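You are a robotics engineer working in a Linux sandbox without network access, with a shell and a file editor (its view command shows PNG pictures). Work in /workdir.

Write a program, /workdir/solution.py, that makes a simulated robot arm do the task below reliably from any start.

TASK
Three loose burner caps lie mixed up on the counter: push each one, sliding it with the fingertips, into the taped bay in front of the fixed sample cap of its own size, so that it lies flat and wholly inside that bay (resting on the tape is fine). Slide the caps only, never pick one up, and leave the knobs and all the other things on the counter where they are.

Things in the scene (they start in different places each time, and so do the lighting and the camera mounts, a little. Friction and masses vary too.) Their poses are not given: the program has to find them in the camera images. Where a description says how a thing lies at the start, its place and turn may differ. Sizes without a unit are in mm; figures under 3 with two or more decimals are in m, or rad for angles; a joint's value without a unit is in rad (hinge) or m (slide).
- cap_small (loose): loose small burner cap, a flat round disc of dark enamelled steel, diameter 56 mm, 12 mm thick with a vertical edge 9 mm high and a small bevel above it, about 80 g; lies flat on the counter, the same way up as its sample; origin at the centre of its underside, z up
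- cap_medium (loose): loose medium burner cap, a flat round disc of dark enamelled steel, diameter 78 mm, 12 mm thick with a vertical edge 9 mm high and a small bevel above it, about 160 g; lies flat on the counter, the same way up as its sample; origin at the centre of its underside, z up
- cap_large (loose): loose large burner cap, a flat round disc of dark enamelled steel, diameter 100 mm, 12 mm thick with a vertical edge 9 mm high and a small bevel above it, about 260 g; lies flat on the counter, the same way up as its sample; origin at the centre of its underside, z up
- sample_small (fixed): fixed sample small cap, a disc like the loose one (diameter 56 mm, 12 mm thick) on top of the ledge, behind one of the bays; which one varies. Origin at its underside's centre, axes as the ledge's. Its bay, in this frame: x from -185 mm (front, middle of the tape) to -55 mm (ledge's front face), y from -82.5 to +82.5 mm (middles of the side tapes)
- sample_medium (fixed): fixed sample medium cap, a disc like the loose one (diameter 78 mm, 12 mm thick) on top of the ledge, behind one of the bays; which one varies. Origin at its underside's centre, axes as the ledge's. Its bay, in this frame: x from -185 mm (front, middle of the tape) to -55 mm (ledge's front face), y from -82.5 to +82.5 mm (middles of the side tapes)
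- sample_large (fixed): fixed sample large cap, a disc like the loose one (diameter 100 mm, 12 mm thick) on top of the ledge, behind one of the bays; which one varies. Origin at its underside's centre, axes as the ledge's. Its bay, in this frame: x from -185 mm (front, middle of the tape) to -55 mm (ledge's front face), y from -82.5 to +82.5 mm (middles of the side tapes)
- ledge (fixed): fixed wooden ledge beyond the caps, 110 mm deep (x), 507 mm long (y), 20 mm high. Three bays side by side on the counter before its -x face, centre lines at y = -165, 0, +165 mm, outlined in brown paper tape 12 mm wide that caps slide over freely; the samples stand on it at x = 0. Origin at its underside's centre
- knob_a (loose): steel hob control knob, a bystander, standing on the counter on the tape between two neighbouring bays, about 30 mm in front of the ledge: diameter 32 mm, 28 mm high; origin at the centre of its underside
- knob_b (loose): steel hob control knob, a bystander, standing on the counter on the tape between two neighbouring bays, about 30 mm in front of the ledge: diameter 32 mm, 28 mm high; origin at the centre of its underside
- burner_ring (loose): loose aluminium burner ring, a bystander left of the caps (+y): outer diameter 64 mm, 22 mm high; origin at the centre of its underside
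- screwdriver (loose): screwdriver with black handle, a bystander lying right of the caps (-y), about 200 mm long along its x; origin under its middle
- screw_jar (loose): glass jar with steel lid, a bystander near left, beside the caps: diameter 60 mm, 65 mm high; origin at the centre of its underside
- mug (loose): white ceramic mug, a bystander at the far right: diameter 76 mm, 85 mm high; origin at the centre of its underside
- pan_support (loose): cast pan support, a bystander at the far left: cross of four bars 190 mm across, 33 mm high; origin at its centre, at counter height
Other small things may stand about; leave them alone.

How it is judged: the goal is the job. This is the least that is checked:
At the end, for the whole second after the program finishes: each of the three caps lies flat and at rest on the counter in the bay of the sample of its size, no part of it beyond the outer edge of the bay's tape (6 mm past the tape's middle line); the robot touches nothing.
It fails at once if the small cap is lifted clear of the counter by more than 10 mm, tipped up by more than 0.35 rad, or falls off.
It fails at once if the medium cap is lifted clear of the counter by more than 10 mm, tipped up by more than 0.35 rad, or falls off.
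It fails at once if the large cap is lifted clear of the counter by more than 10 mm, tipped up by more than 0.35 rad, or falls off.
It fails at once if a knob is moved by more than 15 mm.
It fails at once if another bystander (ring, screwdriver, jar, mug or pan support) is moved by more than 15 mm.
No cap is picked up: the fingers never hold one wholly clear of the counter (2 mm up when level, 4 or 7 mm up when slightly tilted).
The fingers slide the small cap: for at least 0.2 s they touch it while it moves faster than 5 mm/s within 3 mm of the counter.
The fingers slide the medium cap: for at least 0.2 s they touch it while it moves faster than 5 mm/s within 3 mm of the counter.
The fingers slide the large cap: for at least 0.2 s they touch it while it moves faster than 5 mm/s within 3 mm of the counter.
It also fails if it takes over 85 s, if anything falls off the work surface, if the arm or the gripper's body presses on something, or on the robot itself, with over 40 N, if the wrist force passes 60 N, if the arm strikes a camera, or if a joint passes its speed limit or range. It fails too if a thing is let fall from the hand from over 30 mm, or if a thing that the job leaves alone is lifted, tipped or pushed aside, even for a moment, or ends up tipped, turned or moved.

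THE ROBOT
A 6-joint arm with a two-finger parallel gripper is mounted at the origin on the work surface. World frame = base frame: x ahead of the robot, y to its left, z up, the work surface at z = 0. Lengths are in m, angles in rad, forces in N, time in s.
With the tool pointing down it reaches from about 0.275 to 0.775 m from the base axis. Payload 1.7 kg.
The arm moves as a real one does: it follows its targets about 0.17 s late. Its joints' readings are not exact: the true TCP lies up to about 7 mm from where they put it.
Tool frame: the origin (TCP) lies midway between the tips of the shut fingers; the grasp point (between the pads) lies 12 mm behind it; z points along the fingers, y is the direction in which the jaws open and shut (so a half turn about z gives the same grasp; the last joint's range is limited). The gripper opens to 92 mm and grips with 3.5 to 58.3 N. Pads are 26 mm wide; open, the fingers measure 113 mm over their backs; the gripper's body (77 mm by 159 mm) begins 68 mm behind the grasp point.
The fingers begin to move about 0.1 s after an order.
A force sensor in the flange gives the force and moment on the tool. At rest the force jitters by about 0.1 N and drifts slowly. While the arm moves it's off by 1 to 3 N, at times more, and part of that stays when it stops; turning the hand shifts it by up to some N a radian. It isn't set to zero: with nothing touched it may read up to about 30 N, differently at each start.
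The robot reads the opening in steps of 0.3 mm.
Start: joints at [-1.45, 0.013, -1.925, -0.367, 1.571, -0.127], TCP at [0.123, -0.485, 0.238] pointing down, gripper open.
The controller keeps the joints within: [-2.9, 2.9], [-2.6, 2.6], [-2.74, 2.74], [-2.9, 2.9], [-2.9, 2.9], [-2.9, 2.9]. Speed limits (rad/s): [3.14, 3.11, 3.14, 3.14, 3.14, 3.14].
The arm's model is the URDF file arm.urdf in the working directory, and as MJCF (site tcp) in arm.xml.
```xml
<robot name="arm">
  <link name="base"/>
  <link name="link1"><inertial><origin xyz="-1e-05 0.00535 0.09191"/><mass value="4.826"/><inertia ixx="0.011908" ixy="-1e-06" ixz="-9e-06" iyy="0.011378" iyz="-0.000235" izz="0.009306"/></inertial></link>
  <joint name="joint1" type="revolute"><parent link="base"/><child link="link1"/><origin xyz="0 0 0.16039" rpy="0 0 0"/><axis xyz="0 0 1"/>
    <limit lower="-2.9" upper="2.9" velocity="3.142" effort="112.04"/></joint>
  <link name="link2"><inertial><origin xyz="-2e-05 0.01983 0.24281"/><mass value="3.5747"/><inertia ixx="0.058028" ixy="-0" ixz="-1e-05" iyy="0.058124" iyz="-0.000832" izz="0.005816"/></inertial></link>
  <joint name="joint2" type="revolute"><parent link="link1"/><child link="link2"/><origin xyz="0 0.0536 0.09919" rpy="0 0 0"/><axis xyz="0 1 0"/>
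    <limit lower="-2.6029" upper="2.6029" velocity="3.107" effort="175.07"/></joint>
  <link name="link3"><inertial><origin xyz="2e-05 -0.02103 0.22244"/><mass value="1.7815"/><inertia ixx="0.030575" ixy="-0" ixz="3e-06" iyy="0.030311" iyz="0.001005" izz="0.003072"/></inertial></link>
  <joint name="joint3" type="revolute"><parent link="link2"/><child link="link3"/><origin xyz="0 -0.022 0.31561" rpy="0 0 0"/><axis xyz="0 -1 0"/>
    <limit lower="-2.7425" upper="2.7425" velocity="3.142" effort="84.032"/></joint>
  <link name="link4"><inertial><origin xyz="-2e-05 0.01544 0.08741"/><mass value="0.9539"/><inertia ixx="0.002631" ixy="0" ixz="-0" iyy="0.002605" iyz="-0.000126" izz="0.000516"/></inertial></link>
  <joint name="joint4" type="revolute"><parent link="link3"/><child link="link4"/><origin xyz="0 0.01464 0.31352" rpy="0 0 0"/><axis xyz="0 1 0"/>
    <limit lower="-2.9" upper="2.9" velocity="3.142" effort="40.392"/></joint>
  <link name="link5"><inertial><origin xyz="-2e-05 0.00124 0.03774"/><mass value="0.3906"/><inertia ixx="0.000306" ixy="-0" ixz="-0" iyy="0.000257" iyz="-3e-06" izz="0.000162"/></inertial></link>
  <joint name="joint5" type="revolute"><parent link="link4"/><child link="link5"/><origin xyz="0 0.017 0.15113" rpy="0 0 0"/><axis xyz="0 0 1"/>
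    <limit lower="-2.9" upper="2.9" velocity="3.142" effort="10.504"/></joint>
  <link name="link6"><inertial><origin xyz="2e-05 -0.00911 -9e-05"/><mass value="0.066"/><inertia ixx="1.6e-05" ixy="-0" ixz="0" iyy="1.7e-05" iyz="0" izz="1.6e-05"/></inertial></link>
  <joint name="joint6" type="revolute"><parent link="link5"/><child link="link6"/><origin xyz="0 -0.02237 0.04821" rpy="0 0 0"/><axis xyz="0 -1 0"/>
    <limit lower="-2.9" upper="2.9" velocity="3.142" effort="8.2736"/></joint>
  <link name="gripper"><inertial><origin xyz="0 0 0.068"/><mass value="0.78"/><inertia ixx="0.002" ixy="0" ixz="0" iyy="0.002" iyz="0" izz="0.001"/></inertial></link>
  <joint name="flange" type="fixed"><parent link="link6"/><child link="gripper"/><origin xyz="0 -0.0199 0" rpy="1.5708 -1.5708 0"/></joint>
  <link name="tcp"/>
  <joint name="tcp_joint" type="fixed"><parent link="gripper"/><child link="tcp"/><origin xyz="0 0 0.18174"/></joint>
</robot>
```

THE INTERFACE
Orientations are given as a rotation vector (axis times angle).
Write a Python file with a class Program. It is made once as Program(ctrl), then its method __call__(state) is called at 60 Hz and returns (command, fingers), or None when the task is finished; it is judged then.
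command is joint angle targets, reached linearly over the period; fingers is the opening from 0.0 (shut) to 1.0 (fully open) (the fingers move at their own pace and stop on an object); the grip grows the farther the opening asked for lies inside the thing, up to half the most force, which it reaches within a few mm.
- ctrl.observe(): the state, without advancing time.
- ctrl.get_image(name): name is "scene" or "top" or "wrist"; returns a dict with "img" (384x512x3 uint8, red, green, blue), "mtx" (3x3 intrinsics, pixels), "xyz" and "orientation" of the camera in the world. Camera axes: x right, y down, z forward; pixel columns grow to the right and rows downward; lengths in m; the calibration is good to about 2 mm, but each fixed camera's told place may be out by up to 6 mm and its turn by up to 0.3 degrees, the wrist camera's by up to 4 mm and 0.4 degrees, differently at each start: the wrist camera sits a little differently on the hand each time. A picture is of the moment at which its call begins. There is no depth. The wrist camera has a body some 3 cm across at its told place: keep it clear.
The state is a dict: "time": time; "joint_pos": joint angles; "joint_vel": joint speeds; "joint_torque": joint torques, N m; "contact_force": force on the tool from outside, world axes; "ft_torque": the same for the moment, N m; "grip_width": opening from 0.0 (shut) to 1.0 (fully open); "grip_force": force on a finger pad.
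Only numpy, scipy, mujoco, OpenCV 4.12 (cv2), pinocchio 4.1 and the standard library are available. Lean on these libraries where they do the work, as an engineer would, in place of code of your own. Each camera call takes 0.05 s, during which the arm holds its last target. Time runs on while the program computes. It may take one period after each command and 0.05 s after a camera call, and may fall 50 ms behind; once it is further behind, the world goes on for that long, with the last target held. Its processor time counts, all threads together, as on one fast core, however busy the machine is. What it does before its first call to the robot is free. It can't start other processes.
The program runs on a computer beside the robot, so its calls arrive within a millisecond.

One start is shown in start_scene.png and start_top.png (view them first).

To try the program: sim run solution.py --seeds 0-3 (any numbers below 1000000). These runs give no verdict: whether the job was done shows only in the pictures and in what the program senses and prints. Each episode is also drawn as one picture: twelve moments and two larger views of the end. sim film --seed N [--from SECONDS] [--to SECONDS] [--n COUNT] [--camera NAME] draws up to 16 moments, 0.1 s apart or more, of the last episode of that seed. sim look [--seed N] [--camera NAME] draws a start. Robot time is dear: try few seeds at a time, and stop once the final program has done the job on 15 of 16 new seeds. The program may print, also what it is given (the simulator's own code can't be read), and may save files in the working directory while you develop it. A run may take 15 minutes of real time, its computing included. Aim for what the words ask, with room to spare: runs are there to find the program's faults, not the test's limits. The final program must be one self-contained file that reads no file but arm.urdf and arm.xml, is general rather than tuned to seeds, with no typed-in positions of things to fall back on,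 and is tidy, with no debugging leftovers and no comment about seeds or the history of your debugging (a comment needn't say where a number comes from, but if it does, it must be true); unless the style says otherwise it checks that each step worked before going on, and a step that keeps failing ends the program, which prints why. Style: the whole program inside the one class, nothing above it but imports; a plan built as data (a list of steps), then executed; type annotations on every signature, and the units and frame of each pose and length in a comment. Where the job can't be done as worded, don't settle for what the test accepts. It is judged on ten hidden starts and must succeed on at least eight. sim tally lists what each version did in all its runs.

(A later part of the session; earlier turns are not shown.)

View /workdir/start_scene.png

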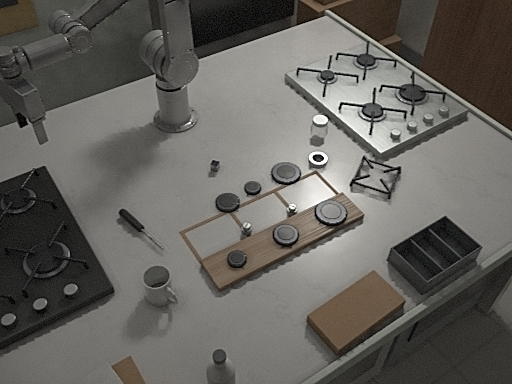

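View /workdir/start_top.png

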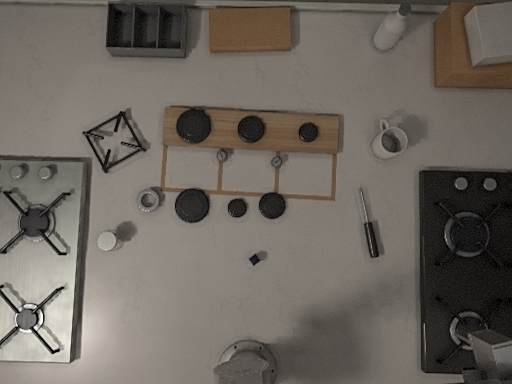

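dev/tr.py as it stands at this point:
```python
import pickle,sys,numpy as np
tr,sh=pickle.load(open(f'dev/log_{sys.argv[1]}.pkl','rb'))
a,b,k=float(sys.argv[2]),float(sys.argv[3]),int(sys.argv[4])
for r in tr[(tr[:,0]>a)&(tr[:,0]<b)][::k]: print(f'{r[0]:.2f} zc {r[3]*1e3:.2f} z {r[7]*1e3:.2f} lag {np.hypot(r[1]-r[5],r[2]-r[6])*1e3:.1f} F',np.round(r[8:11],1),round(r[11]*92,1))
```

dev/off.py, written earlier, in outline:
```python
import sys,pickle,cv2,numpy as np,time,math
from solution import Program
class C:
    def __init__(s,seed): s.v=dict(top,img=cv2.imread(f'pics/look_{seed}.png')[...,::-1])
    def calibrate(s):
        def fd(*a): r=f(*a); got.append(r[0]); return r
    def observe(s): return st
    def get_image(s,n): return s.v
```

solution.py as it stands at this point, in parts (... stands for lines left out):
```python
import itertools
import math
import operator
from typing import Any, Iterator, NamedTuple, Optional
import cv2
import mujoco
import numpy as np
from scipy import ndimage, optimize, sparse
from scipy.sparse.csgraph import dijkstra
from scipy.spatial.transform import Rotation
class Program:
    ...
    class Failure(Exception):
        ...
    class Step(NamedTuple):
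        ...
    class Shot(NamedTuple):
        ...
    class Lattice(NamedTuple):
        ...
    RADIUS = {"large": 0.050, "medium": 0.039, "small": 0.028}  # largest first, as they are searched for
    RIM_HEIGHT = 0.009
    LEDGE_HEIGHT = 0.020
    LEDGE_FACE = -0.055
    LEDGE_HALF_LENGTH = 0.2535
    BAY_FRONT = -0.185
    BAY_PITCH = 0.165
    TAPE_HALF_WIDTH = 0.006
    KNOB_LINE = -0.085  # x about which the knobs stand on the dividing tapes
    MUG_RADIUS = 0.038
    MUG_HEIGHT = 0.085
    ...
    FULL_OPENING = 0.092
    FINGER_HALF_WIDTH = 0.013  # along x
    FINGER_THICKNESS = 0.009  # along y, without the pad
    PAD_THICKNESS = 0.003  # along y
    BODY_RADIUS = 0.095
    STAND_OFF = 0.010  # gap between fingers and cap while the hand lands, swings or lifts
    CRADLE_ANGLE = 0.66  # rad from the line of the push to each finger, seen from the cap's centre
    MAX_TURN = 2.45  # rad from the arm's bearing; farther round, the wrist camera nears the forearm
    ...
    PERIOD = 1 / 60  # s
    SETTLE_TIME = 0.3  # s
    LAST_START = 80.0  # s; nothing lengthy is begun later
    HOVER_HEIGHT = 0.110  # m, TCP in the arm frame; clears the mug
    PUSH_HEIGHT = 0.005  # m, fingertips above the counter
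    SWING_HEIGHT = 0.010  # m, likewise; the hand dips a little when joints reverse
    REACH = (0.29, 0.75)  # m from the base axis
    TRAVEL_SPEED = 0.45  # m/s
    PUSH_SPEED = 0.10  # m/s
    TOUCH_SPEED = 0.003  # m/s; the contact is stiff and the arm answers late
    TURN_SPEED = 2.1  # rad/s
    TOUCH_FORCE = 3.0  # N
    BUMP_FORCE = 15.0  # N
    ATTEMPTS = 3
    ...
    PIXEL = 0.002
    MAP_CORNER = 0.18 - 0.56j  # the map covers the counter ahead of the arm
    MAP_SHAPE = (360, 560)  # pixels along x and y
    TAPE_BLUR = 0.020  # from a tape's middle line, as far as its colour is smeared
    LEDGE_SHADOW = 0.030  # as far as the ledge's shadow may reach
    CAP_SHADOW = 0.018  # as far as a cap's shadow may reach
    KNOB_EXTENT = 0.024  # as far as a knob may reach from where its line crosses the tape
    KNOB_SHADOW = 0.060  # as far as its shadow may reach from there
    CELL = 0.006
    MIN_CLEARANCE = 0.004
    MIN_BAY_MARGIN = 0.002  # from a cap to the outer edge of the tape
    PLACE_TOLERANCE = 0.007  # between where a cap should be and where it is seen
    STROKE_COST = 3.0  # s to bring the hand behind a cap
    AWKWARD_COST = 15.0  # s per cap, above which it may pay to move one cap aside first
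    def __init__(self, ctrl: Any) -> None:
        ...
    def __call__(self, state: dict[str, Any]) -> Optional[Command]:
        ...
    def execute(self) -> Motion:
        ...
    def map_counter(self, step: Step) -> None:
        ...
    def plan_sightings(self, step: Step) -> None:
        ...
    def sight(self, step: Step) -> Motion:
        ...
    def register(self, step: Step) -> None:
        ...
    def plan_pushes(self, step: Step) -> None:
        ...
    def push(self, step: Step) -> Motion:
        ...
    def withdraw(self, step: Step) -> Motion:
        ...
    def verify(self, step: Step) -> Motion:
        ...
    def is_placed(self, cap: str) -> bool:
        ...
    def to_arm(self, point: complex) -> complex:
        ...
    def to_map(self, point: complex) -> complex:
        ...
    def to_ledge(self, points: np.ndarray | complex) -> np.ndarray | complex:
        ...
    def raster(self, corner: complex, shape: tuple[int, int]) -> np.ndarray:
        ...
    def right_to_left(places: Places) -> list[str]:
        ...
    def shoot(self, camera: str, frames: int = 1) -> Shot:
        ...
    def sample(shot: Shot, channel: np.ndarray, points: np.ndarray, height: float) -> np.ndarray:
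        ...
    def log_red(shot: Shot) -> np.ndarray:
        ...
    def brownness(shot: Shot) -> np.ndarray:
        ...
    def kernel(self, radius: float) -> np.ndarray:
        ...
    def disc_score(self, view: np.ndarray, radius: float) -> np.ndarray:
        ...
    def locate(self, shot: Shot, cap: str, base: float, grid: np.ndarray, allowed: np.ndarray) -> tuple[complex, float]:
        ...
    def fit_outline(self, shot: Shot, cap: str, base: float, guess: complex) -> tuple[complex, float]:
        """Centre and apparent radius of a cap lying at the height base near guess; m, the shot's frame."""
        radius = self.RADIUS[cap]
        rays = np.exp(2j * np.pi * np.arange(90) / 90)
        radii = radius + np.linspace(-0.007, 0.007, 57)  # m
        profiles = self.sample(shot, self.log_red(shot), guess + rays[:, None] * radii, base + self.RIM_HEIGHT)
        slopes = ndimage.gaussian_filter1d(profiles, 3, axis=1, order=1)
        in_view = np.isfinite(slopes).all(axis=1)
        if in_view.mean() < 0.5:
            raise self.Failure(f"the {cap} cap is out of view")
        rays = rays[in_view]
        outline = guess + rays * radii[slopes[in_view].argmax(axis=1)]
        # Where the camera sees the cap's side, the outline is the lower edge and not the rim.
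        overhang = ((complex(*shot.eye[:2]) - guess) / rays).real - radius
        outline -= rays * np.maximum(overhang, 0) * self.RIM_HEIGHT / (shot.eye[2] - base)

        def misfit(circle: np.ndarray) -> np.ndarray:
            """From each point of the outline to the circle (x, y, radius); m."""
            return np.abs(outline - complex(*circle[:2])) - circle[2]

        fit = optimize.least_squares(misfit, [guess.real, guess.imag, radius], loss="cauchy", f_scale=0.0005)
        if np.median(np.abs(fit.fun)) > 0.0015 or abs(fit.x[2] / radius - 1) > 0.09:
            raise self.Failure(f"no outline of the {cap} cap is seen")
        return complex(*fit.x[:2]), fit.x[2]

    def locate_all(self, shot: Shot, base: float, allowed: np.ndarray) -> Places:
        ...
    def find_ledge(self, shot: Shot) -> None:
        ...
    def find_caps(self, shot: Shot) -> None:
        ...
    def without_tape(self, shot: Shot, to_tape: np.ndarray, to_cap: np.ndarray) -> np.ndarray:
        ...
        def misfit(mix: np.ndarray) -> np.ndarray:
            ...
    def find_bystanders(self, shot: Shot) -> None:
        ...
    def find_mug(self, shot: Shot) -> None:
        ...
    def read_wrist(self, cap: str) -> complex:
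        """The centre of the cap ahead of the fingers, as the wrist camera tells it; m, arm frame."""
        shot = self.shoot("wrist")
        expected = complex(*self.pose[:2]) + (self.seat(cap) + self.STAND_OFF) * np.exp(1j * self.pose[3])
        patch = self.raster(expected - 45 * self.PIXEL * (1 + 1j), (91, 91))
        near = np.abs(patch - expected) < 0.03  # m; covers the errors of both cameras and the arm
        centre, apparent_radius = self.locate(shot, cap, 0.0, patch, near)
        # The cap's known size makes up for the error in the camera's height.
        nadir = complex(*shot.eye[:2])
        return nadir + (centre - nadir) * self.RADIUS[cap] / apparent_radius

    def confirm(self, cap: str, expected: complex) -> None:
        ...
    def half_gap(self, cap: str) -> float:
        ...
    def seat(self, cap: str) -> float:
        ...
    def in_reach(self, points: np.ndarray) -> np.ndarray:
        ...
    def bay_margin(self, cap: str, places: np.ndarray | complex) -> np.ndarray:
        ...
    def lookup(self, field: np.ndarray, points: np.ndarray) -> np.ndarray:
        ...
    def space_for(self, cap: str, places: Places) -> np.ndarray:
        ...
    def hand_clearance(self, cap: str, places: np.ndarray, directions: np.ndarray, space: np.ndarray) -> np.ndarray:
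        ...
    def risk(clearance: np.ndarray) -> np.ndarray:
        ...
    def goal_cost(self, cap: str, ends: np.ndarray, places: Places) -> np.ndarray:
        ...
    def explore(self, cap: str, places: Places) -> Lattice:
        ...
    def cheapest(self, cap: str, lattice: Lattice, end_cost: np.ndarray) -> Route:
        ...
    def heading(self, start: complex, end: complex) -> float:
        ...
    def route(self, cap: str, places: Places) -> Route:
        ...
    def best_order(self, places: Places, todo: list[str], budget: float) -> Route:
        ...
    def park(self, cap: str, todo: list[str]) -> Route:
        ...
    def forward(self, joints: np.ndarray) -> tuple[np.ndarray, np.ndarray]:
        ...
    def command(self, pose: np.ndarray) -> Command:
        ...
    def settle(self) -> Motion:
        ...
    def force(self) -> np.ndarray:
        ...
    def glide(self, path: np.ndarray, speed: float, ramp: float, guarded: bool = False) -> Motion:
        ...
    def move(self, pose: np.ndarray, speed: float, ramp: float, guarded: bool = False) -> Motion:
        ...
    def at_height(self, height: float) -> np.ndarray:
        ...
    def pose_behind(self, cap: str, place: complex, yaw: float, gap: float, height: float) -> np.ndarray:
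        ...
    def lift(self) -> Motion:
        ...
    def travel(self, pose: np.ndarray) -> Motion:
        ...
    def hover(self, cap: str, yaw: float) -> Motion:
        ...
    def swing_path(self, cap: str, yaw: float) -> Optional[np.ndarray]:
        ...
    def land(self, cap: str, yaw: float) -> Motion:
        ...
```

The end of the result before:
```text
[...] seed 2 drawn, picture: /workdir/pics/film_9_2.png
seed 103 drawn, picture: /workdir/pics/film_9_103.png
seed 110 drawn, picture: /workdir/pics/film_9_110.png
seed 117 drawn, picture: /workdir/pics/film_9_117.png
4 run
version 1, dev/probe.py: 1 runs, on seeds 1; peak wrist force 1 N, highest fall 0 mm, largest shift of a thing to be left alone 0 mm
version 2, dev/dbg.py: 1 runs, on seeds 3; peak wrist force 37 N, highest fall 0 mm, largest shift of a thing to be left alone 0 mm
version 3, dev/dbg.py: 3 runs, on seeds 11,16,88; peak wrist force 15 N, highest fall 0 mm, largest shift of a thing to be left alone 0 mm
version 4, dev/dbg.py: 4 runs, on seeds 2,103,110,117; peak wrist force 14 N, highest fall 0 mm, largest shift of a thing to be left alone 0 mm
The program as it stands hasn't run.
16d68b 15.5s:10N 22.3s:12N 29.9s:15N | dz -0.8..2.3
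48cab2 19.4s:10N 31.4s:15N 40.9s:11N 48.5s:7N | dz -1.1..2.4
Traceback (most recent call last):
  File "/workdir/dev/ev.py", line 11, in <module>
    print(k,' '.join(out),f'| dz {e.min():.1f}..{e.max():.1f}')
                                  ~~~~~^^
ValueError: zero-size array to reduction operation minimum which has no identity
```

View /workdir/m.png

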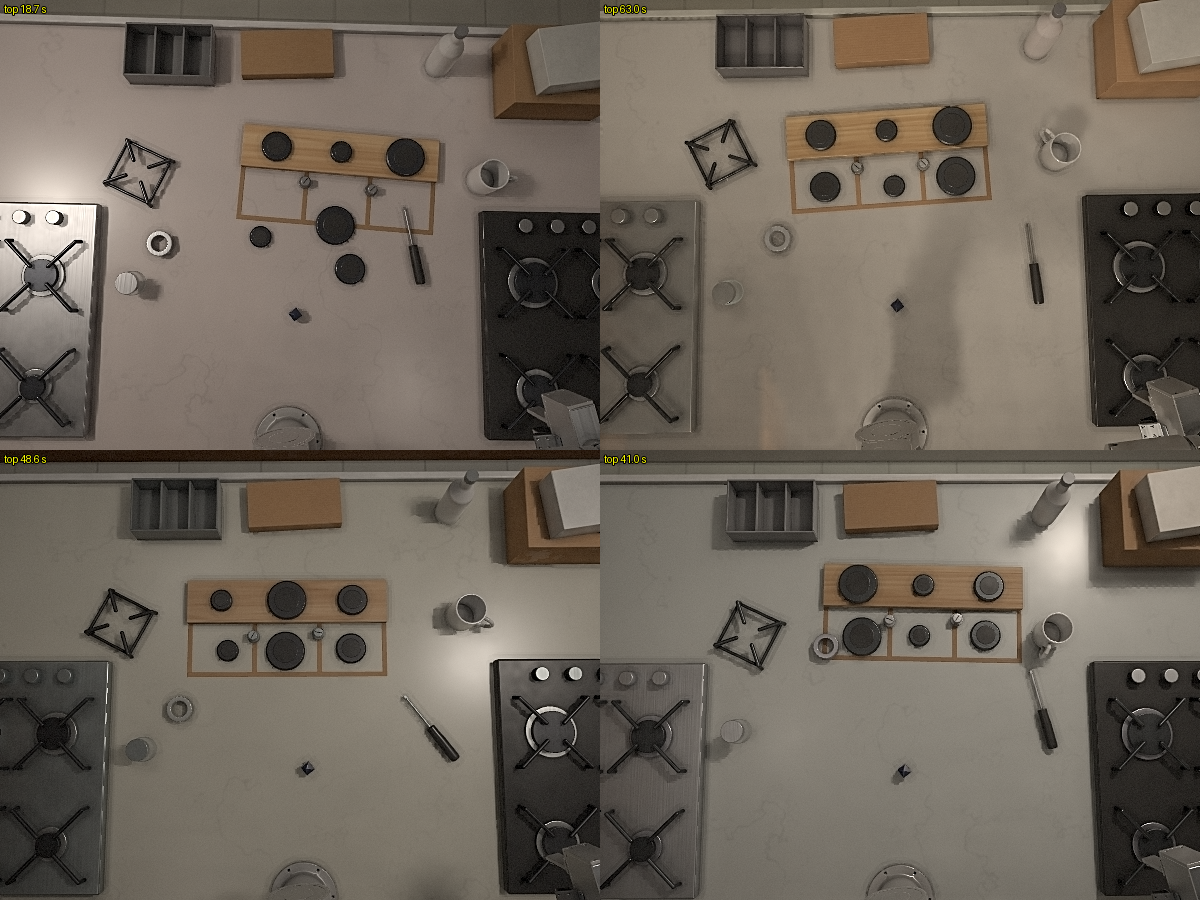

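```bash
cd /workdir; python3 dev/tr.py 16d68b 30 33.2 4; sim film --seed 117 --from 31.3 --to 32.8 --n 12 --camera wrist
```

```text
30.02 zc 2.73 z -0.39 lag 0.2 F [-1.4  9.1 -3.5] 55.2
30.08 zc 2.73 z 1.69 lag 1.0 F [-1.   9.  -3.2] 55.2
30.15 zc 2.73 z 2.82 lag 1.5 F [-1.4  9.4 -4.1] 55.2
30.22 zc 2.73 z 2.98 lag 1.0 F [-1.2  9.1 -4.3] 55.2
30.28 zc 2.73 z 2.74 lag 1.6 F [-1.4  9.  -4.2] 55.2
30.35 zc 2.73 z 2.47 lag 4.4 F [-1.2  9.4 -3.5] 55.2
30.42 zc 2.73 z 2.00 lag 8.2 F [-1.6  9.  -3.7] 55.2
30.48 zc 2.73 z 1.98 lag 11.5 F [-2.2  9.8 -3.9] 55.2
30.55 zc 2.73 z 2.82 lag 13.5 F [-1.8  9.4 -3.8] 55.2
30.62 zc 2.73 z 4.00 lag 14.7 F [-2.2  9.7 -2.8] 55.2
30.68 zc 2.73 z 4.32 lag 15.6 F [-1.7  9.9 -2.9] 55.2
30.75 zc 2.73 z 4.12 lag 16.0 F [-1.8 10.  -3. ] 55.2
30.82 zc 2.73 z 3.76 lag 16.2 F [-2.4  9.4 -2.4] 55.2
30.88 zc 2.73 z 3.37 lag 16.5 F [-1.9  9.2 -2.9] 55.2
30.95 zc 2.73 z 3.10 lag 16.6 F [-2.  10.  -2.5] 55.2
31.02 zc 2.73 z 2.95 lag 16.8 F [-1.7  9.8 -1.7] 55.2
31.08 zc 2.73 z 2.88 lag 16.8 F [-1.2  9.6 -3.1] 55.2
31.15 zc 2.73 z 2.83 lag 16.9 F [-1.9  9.8 -2.4] 55.2
31.22 zc 2.73 z 2.80 lag 16.9 F [-1.9  9.8 -2.8] 55.2
31.28 zc 2.73 z 2.77 lag 16.9 F [-2.3  8.8 -2.9] 55.2
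31.35 zc 2.73 z 2.74 lag 17.0 F [-0.8  9.5 -2.8] 55.2
31.42 zc 2.73 z 2.72 lag 17.0 F [-1.5  9.1 -2.9] 55.2
31.48 zc 2.73 z 2.70 lag 16.9 F [-1.2  9.4 -2. ] 55.2
31.55 zc 2.73 z 2.69 lag 16.0 F [-1.3  9.7 -2.9] 55.2
31.62 zc 2.73 z 2.70 lag 14.0 F [-1.4 10.1 -2.8] 55.2
31.68 zc 2.73 z 2.71 lag 11.5 F [-0.9  8.8 -3.4] 55.2
31.75 zc 2.73 z 2.70 lag 8.8 F [-1.5  9.8 -3.4] 55.2
31.82 zc 2.73 z 2.68 lag 6.1 F [-1.9  9.1 -2.9] 55.2
31.88 zc 2.73 z 2.67 lag 3.4 F [-1.7  9.2 -3.1] 55.2
31.95 zc 2.73 z 2.66 lag 1.7 F [-1.4  8.9 -3.1] 55.2
32.02 zc 2.73 z 2.65 lag 0.8 F [-1.7  9.4 -3.1] 55.2
32.08 zc 2.73 z 2.63 lag 0.6 F [-1.9  9.1 -3.1] 55.2
32.15 zc 2.73 z 2.64 lag 0.5 F [-2.   9.5 -2.8] 55.2
32.22 zc 3.35 z 2.66 lag 0.9 F [-1.7  9.3 -3.1] 55.2
32.28 zc 4.95 z 2.66 lag 4.1 F [-1.9  9.3 -3. ] 55.2
32.35 zc 6.81 z 2.60 lag 7.6 F [-0.8  9.4 -3.3] 55.2
32.42 zc 7.67 z 2.70 lag 7.7 F [-0.9  8.9 -3.6] 55.2
32.48 zc 7.73 z 3.75 lag 5.2 F [-0.7  9.2 -3.9] 55.2
32.55 zc 7.73 z 5.34 lag 3.1 F [-1.5  9.4 -4. ] 55.2
32.62 zc 7.73 z 6.65 lag 2.0 F [-1.4  9.2 -4. ] 55.2
32.68 zc 7.73 z 7.29 lag 1.3 F [-1.1  9.2 -3.7] 55.2
32.75 zc 7.73 z 7.36 lag 0.8 F [-0.9  8.8 -3.8] 55.2
32.87 zc 7.73 z 7.17 lag 0.6 F [-1.1  8.7 -3.1] 55.2
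32.93 zc 7.73 z 7.18 lag 2.7 F [-0.8  8.9 -3.5] 55.2
33.00 zc 7.73 z 7.37 lag 5.8 F [-1.6  8.8 -3.3] 55.2
33.07 zc 7.73 z 7.50 lag 9.7 F [-1.3  9.5 -3.6] 55.2
33.13 zc 7.73 z 7.52 lag 13.3 F [-0.4 10.1 -3.4] 55.2
picture: /workdir/pics/part_0_117.png
```

View /workdir/pics/part_0_117.png

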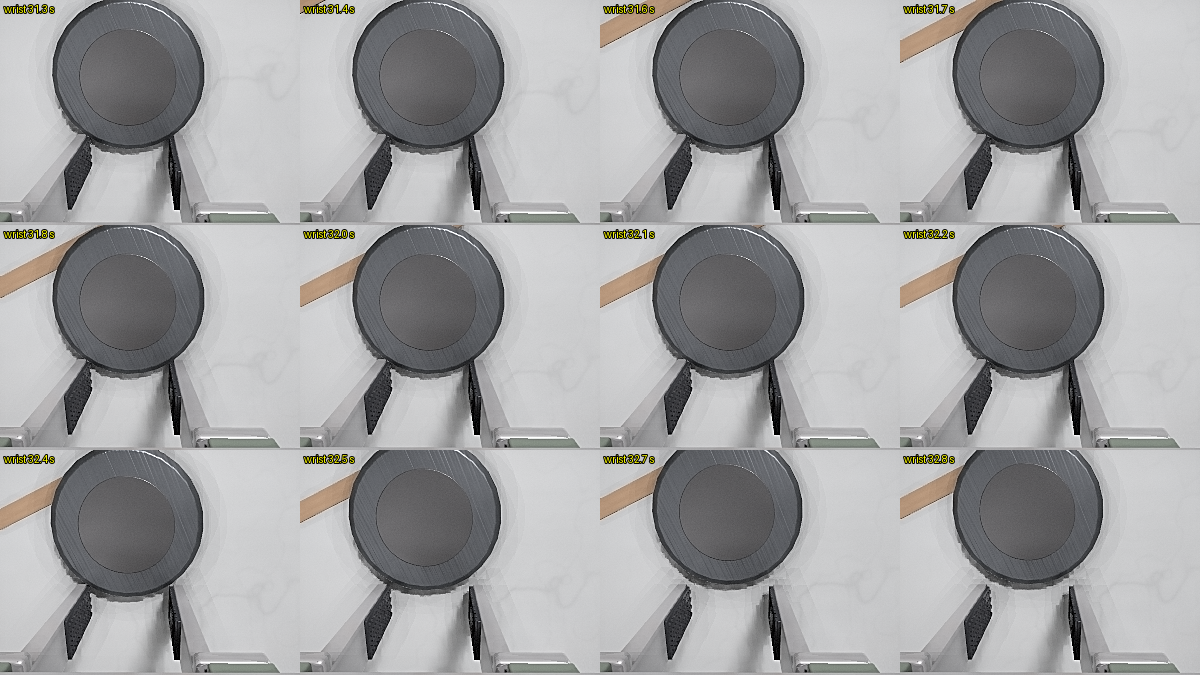

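```bash
cd /workdir; cat > dev/w.py <<'E'
import sys; sys.path.insert(0,'dev')
from off import *
tr,sh=pickle.load(open('dev/log_16d68b.pkl','rb')); p=Program(C(1)); ims=[]
for cam,t,pose,s in sh:
    if cam=='wrist' and 26<t<38:
        s=Program.Shot(*s); p.pose=pose; p.shoot=lambda *a:s; got=[]; f=Program.fit_outline
        p.fit_outline=lambda *a:(got.append(f(p,*a)),got[-1])[1]
        r=p.read_wrist('large'); c,rad=got[0]; print(t,rad,(r-complex(*pose[:2]))*np.exp(-1j*pose[3]),p.seat('large')+.01)
        im=cv2.resize(s.image[...,::-1].astype(np.uint8),None,fx=2,fy=2)
        for a in np.arange(0,6.28,.07):
            z=c+rad*np.exp(1j*a); u=s.projection@[z.real,z.imag,.009,1]; cv2.circle(im,tuple(((u[:2]/u[2]+.5)*2).astype(int).tolist()),1,(0,0,255),-1)
        ims.append(im[:600,130:800])
cv2.imwrite('m.png',np.hstack(ims))
E
python3 dev/w.py
```

View /workdir/m.png

```text
27.35 0.04783679269285033 (0.06486659763903048+0.0001546806720569248j) 0.062499611574868254
32.75 0.04752474286766411 (0.06093995703053306+0.001037813225542375j) 0.062499611574868254
36.6 0.04682914160832663 (0.06431414833752767+0.000795962285087326j) 0.062499611574868254
```

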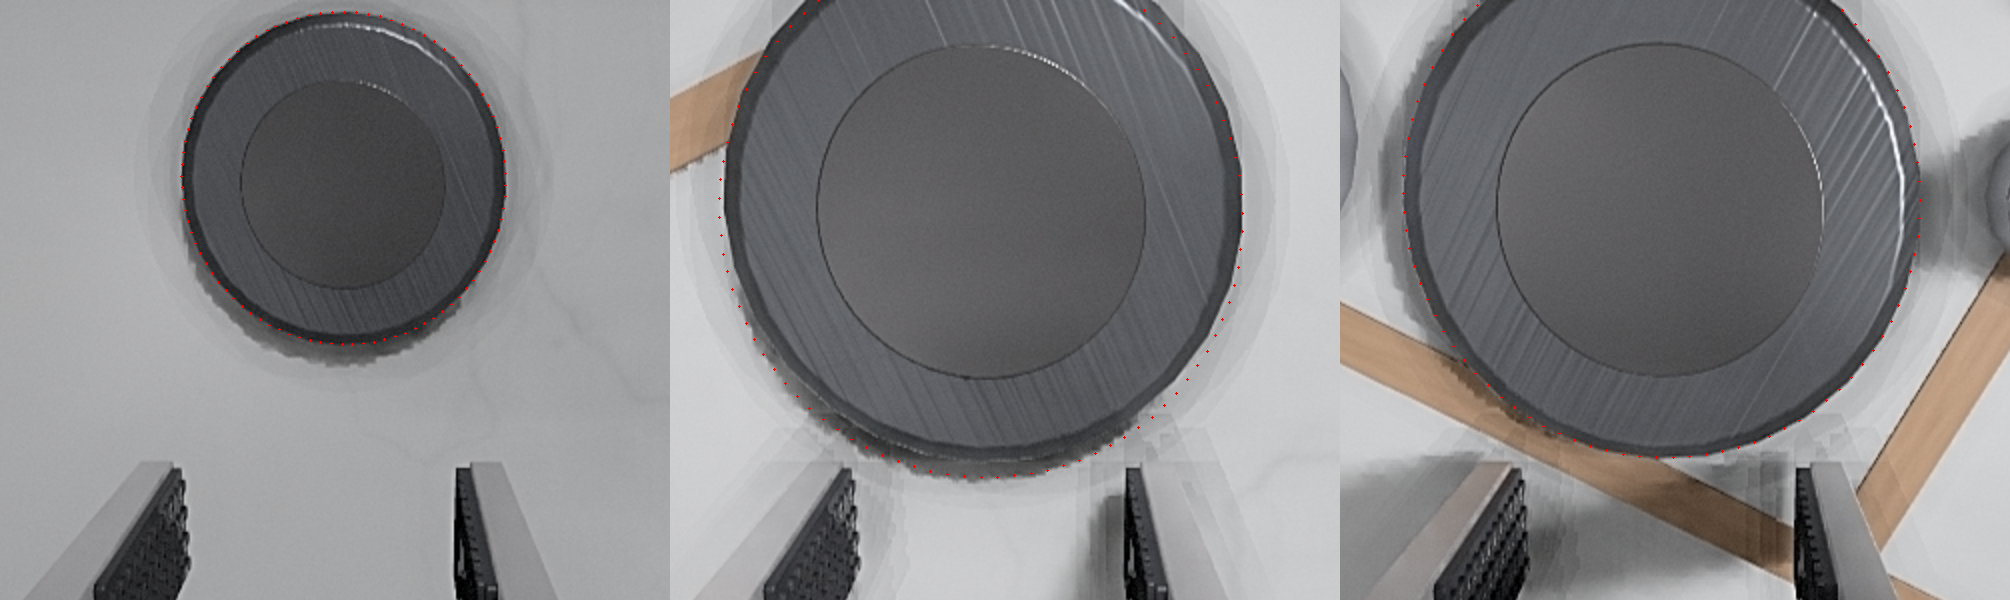

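```bash
cd /workdir; cp solution.py dev/old.py; python3 - <<'E'
s=open('solution.py').read()
def rep(a,b):
    global s
    assert s.count(a)==1,a
    s=s.replace(a,b)
rep('''        radii = radius + np.linspace(-0.007, 0.007, 57)  # m
''','''        radii = radius + np.linspace(-0.010, 0.010, 81)  # m
''')
rep('''        rays = rays[in_view]
        outline = guess + rays * radii[slopes[in_view].argmax(axis=1)]
''','''        rays, slopes = rays[in_view], slopes[in_view]
        # A shadow's edge may be stronger than the cap's, but only the cap's goes all the way round.
        trials = np.mgrid[-16:17:2, -16:17:2, 16:65:2].reshape(3, -1)  # x, y and radius of circles, in steps of radii
        crossings = np.rint(trials.T @ [rays.real, rays.imag, np.ones(len(rays))]).astype(int).clip(0, len(radii) - 1)
        support = np.clip(slopes / np.median(slopes.max(axis=1)), 0, 0.3)[np.arange(len(rays)), crossings].sum(axis=1)
        near = np.abs(np.arange(len(radii)) - crossings[support.argmax(), :, None]) <= 6
        outline = guess + rays * radii[np.where(near, slopes, -np.inf).argmax(axis=1)]
''')
rep("if np.median(np.abs(fit.fun)) > 0.0015 or abs(fit.x[2] / radius - 1) > 0.09:","if np.median(np.abs(fit.fun)) > 0.0007 or abs(fit.x[2] / radius - 1) > 0.12:")
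rep("self.locate(shot, cap, 0.0, patch, near)","self.locate(shot, cap, self.floor or 0.0, patch, near)")
open('solution.py','w').write(s)
E
cat > dev/w2.py <<'E'
import sys,glob; sys.path.insert(0,'dev')
from off import *
import old, scipy.optimize as so
ls=so.least_squares; med=[]
def spy(*a,**k):
    r=ls(*a,**k); med.append(np.median(np.abs(r.fun))); return r
so.least_squares=spy
for f in sorted(glob.glob('dev/log_*.pkl')):
    tr,sh=pickle.load(open(f,'rb')); out={}
    for name,P in (('old',old.Program),('new',Program)):
        p=P(C(1)); p.floor=-.003; o=[]; rr=[]; med.clear(); t0=time.process_time()
        for cam,t,pose,s in sh:
            if cam=='wrist' and pose[2]<.05:
                s=P.Shot(*s); p.pose=pose; p.shoot=lambda *a:s
                w=tr[np.searchsorted(tr[:,0],t),11]*.092; cap=min(p.RADIUS,key=lambda c:abs(2*p.half_gap(c)-.006-w))
                got=[]; p.fit_outline=lambda *a:(got.append(P.fit_outline(p,*a)),got[-1])[1]
                e=(p.read_wrist(cap)-complex(*pose[:2]))*np.exp(-1j*pose[3])-p.seat(cap)-.01; o.append(f'{cap[0]}{e.real*1e3:+.1f}{e.imag*1e3:+.1f}'); rr.append(got[0][1]/p.RADIUS[cap])
        if rr: print(f[8:14],name,' '.join(o),f'r {min(rr):.3f}-{max(rr):.3f} med {max(med)*1e3:.2f} t {(time.process_time()-t0)/len(rr):.3f}')
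m=[]
for seed in range(1,145):
    p=Program(C(seed).calibrate()); s=p.shoot('top'); med.clear()
    try: p.find_ledge(s); p.find_caps(s)
    except Exception as e: print(seed,e); continue
    q=old.Program(p.ctrl); mm=max(med); q.find_ledge(s); q.find_caps(s)
    m.append((mm*1e3,max(abs(p.caps[c]-q.caps[c]) for c in p.caps)*1e3,abs(p.ledge_origin-q.ledge_origin)*1e3))
print(np.percentile(m,[50,95,100],axis=0))
E
OMP_NUM_THREADS=1 python3 dev/w2.py
```

```text
06a080 old s-2.9+0.2 m-3.0-0.2 m-2.7-0.2 m-3.0-0.1 l-2.7-0.3 l-2.6-0.7 r 0.945-0.956 med 0.14 t 0.018
06a080 new s-2.9+0.1 m-3.0-0.2 m-2.7-0.2 m-3.0-0.1 l-2.7-0.3 l-2.7-0.7 r 0.963-0.974 med 0.13 t 0.077
16d68b old s+1.4+0.7 m+1.5+1.0 l-1.6+1.0 l+1.8+0.8 r 0.935-0.970 med 0.81 t 0.014
16d68b new s+1.6+0.6 m+1.6+1.0 l-1.5+1.1 l+1.8+0.7 r 0.949-0.993 med 0.59 t 0.117
28e7dc old s-1.7+1.2 s-1.2+1.2 m-1.1+1.0 l-0.1+1.0 l+0.3+0.1 r 0.962-0.970 med 0.32 t 0.014
28e7dc new s-1.8+1.1 s-1.2+1.3 m-1.1+1.0 l-0.1+1.0 l+0.4+0.2 r 0.981-0.989 med 0.23 t 0.075
48cab2 old l-0.1+0.1 l-1.4-1.1 s-1.8-0.9 m-1.5-0.6 m-0.6-1.0 m-0.9-0.4 r 0.946-0.959 med 0.12 t 0.013
48cab2 new l-0.1+0.1 l-1.4-1.1 s-1.9-0.9 m-1.5-0.6 m-0.5-1.0 m-0.8-0.4 r 0.963-0.977 med 0.14 t 0.043
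9ff873 old s-2.2+2.1 m-1.8+1.5 m-2.0+1.6 l-2.1+1.9 l-2.4+1.0 r 0.959-0.971 med 0.12 t 0.014
9ff873 new s-2.3+2.1 m-1.8+1.4 m-2.0+1.6 l-2.0+1.8 l-2.3+1.0 r 0.978-0.991 med 0.12 t 0.079
de0f1f old m+1.8+0.9 m+1.9+0.6 m+1.3+1.0 s+2.0+0.5 s+1.6-1.4 l+2.7+0.8 l+2.2+0.9 r 0.960-1.007 med 0.86 t 0.014
de0f1f new m+1.8+0.9 m+1.9+0.7 m+1.3+1.0 s+1.5+1.0 s+1.4+0.8 l+2.7+0.8 l+2.5+0.8 r 0.972-0.989 med 0.18 t 0.045
e83e3c old s-1.7+1.2 m-1.7+0.9 l-1.1+1.3 l-1.6+1.2 l-1.0+1.3 r 0.966-0.977 med 0.14 t 0.014
e83e3c new s-1.7+1.2 m-1.7+0.9 l-1.1+1.3 l-1.6+1.2 l-0.9+1.3 r 0.985-0.996 med 0.13 t 0.019
[[0.37179059 0.28497294 0.25278818]
 [0.48528237 0.52728616 0.49323744]
 [0.57444506 0.81238967 0.6650159 ]]
```

```bash
cd /workdir; sed -n '/def fit_outline/,/return complex/p' solution.py; cat > dev/w3.py <<'E'
import sys; sys.path.insert(0,'dev')
from off import *
from scipy import ndimage
tr,sh=pickle.load(open('dev/log_16d68b.pkl','rb')); p=Program(C(1)); p.floor=-.0023; ims=[]
for cam,t,pose,s in sh:
    if cam=='wrist' and 32<t<38:
        s=Program.Shot(*s); p.pose=pose; p.shoot=lambda *a:s; got=[]
        p.fit_outline=lambda *a:(got.append((a[-1],Program.fit_outline(p,*a))),got[-1][1])[1]
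        p.read_wrist('large'); g,(c,r)=got[0]; print(t,'guess-fit',(g-c)*1e3,r)
        rays=np.exp(2j*np.pi*np.arange(90)/90); radii=.05+np.linspace(-.01,.01,81)
        pr=p.sample(s,p.log_red(s),g+rays[:,None]*radii,.009+p.floor); sl=ndimage.gaussian_filter1d(pr,3,axis=1,order=1)
        a=np.clip((np.nan_to_num(pr)-3.8)*160,0,255); b=np.clip(np.nan_to_num(sl)/np.nanmedian(sl.max(1))*128+100,0,255)
        ims+= [a,b]
cv2.imwrite('m.png',cv2.resize(np.hstack(ims).astype(np.uint8),None,fx=5,fy=7,interpolation=cv2.INTER_NEAREST))
E
python3 dev/w3.py
```

View /workdir/m.png

```text
    def fit_outline(self, shot: Shot, cap: str, base: float, guess: complex) -> tuple[complex, float]:
        """Centre and apparent radius of a cap lying at the height base near guess; m, the shot's frame."""
        radius = self.RADIUS[cap]
        rays = np.exp(2j * np.pi * np.arange(90) / 90)
        radii = radius + np.linspace(-0.010, 0.010, 81)  # m
        profiles = self.sample(shot, self.log_red(shot), guess + rays[:, None] * radii, base + self.RIM_HEIGHT)
        slopes = ndimage.gaussian_filter1d(profiles, 3, axis=1, order=1)
        in_view = np.isfinite(slopes).all(axis=1)
        if in_view.mean() < 0.5:
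            raise self.Failure(f"the {cap} cap is out of view")
        rays, slopes = rays[in_view], slopes[in_view]
        # A shadow's edge may be stronger than the cap's, but only the cap's goes all the way round.
        trials = np.mgrid[-16:17:2, -16:17:2, 16:65:2].reshape(3, -1)  # x, y and radius of circles, in steps of radii
        crossings = np.rint(trials.T @ [rays.real, rays.imag, np.ones(len(rays))]).astype(int).clip(0, len(radii) - 1)
        support = np.clip(slopes / np.median(slopes.max(axis=1)), 0, 0.3)[np.arange(len(rays)), crossings].sum(axis=1)
        near = np.abs(np.arange(len(radii)) - crossings[support.argmax(), :, None]) <= 6
        outline = guess + rays * radii[np.where(near, slopes, -np.inf).argmax(axis=1)]
        # Where the camera sees the cap's side, the outline is the lower edge and not the rim.
        overhang = ((complex(*shot.eye[:2]) - guess) / rays).real - radius
        outline -= rays * np.maximum(overhang, 0) * self.RIM_HEIGHT / (shot.eye[2] - base)

        def misfit(circle: np.ndarray) -> np.ndarray:
            """From each point of the outline to the circle (x, y, radius); m."""
            return np.abs(outline - complex(*circle[:2])) - circle[2]

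        fit = optimize.least_squares(misfit, [guess.real, guess.imag, radius], loss="cauchy", f_scale=0.0005)
        if np.median(np.abs(fit.fun)) > 0.0007 or abs(fit.x[2] / radius - 1) > 0.12:
            raise self.Failure(f"no outline of the {cap} cap is seen")
        return complex(*fit.x[:2]), fit.x[2]
32.75 guess-fit (1.8858849499232555+1.1007238032958582j) 0.047521083484025305
36.6 guess-fit (1.7298136000430953+2.7244268240243925j) 0.047497659608437166
```

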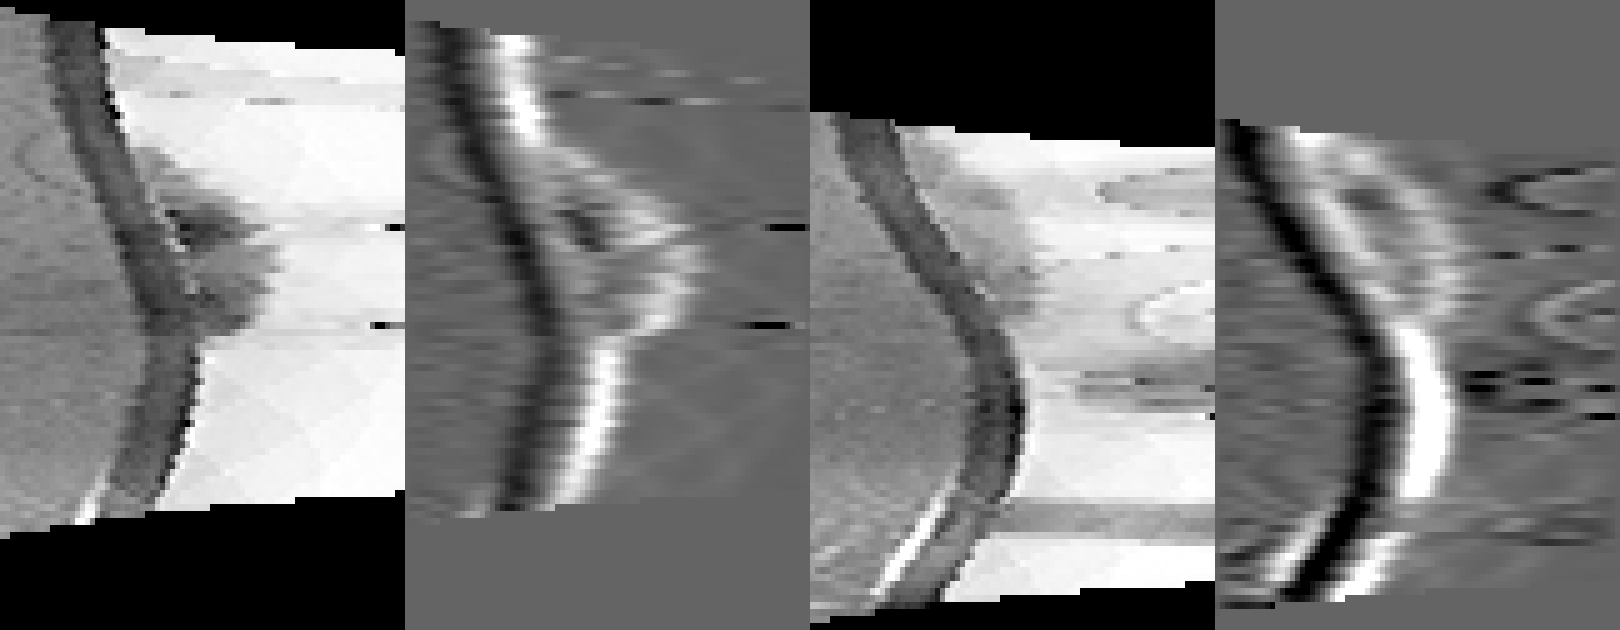

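```bash
cd /workdir; cat > dev/w4.py <<'E'
import sys,glob,types; sys.path.insert(0,'dev')
from off import *
src=open('solution.py').read()
a=src.index("        rays, slopes = rays[in_view]"); b=src.index("        # Where the camera sees the cap's side")
simple=(src[:a]+"        rays = rays[in_view]\n        outline = guess + rays * radii[slopes[in_view].argmax(axis=1)]\n"+src[b:]).replace("np.linspace(-0.010, 0.010, 81)","np.linspace(-0.008, 0.008, 65)")
def asym(s,k): return s.replace("return np.abs(outline - complex(*circle[:2])) - circle[2]",f"e = np.abs(outline - complex(*circle[:2])) - circle[2]; return np.where(e > 0, e * {k}, e)")
V={'simple':simple,'asym.3':asym(simple,.3),'asym.15':asym(simple,.15),'hough.3':src,'hough1':src.replace("0, 0.3)[","0, 1.0)["),'hough.7':src.replace("0, 0.3)[","0, 0.7)[")}
for name,s in V.items():
    m=types.ModuleType('m'); exec(s.replace('> 0.0007','> 0.0012'),m.__dict__); P=m.Program; worst=[]
    for f in sorted(glob.glob('dev/log_*.pkl')):
        tr,sh=pickle.load(open(f,'rb')); p=P(C(1)); p.floor=-.003; E=[]
        for cam,t,pose,x in sh:
            if cam=='wrist' and pose[2]<.05:
                x=P.Shot(*x); p.pose=pose; p.shoot=lambda *a:x
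                w=tr[np.searchsorted(tr[:,0],t),11]*.092; cap=min(p.RADIUS,key=lambda c:abs(2*p.half_gap(c)-.006-w))
                E.append((p.read_wrist(cap)-complex(*pose[:2]))*np.exp(-1j*pose[3])-p.seat(cap)-.01)
        if E: E=np.array(E); worst.append(np.abs(E-np.median(E.real)-1j*np.median(E.imag)).max()*1e3)
    print(name,np.round(worst,1))
E
OMP_NUM_THREADS=1 python3 dev/w4.py
```

```text
simple [0.5 3.1 1.7 1.3 0.6 2.1 0.7]
asym.3 [0.6 0.8 1.7 1.3 0.7 0.9 0.8]
asym.15 [0.7 0.8 2.6 1.3 0.8 1.2 0.8]
hough.3 [0.5 3.1 1.7 1.3 0.6 0.9 0.7]
hough1 [0.5 0.3 1.7 1.3 0.6 0.9 0.7]
hough.7 [0.5 0.3 1.7 1.3 0.6 0.9 0.7]
```

```bash
cd /workdir; python3 - <<'E'
s=open('solution.py').read()
a=s.index("        rays, slopes = rays[in_view]"); b=s.index("        # Where the camera sees the cap's side")
s=s[:a]+"        rays = rays[in_view]\n        outline = guess + rays * radii[slopes[in_view].argmax(axis=1)]\n"+s[b:]
def rep(a,b):
    global s
    assert s.count(a)==1,a
    s=s.replace(a,b)
rep("np.linspace(-0.010, 0.010, 81)","np.linspace(-0.008, 0.008, 65)")
rep('''            """From each point of the outline to the circle (x, y, radius); m."""
            return np.abs(outline - complex(*circle[:2])) - circle[2]
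''','''            """From the circle (x, y, radius) to the outline, in m; points outside may be shadow and count less."""
            outside = np.abs(outline - complex(*circle[:2])) - circle[2]
            return np.minimum(outside, 0.3 * outside)
''')
rep("> 0.0007 or","> 0.001 or")
open('solution.py','w').write(s)
E
export OMP_NUM_THREADS=1; awk 'length>120' solution.py
for a in 1 37 73 109; do python3 dev/off.py "range($a,$a+36)" > dev/o$a.txt 2>&1 & done; wait; cat dev/o{1,37,73,109}.txt | wc -l; cat dev/o{1,37,73,109}.txt | awk '{ if (length($6)>7 || $10<7 || $12<7 || NF>14 || $14<11) print }'
```

```text
144
2 map 0.00 plan 8.32  len 0.00 cap 1000 hand 1000 margin 0 a bystander leaves the large cap no room in its bay
11 map 3.43 plan 6.87 smmmll len 1.16 cap 6 hand 6 margin 17 
16 map 0.95 plan 7.78 smmll len 0.75 cap 5 hand 30 margin 23 
86 map 0.00 plan 4.88  len 0.00 cap 1000 hand 1000 margin 0 a bystander leaves the large cap no room in its bay
90 map 0.00 plan 0.63  len 0.00 cap 1000 hand 1000 margin 0 no outline of the small cap is seen
103 map 3.59 plan 8.47 llmmms len 1.18 cap 6 hand 11 margin 20 
105 map 5.43 plan 0.46 ssmmm len 0.71 cap 22 hand 26 margin -296 
110 map 3.20 plan 5.69 mmslllmm len 1.21 cap 13 hand 21 margin 18 
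114 map 5.81 plan 4.70 lsmmmllll len 1.26 cap 17 hand 17 margin 18 
122 map 3.55 plan 0.59 smm len 0.46 cap 27 hand 24 margin -185 
126 map 4.22 plan 9.14 llsmm len 0.78 cap 13 hand 19 margin 8 
129 map 0.00 plan 0.36  len 0.00 cap 1000 hand 1000 margin 0 no outline of the small cap is seen
131 map 0.00 plan 2.01  len 0.00 cap 1000 hand 1000 margin 0 no outline of the small cap is seen
```

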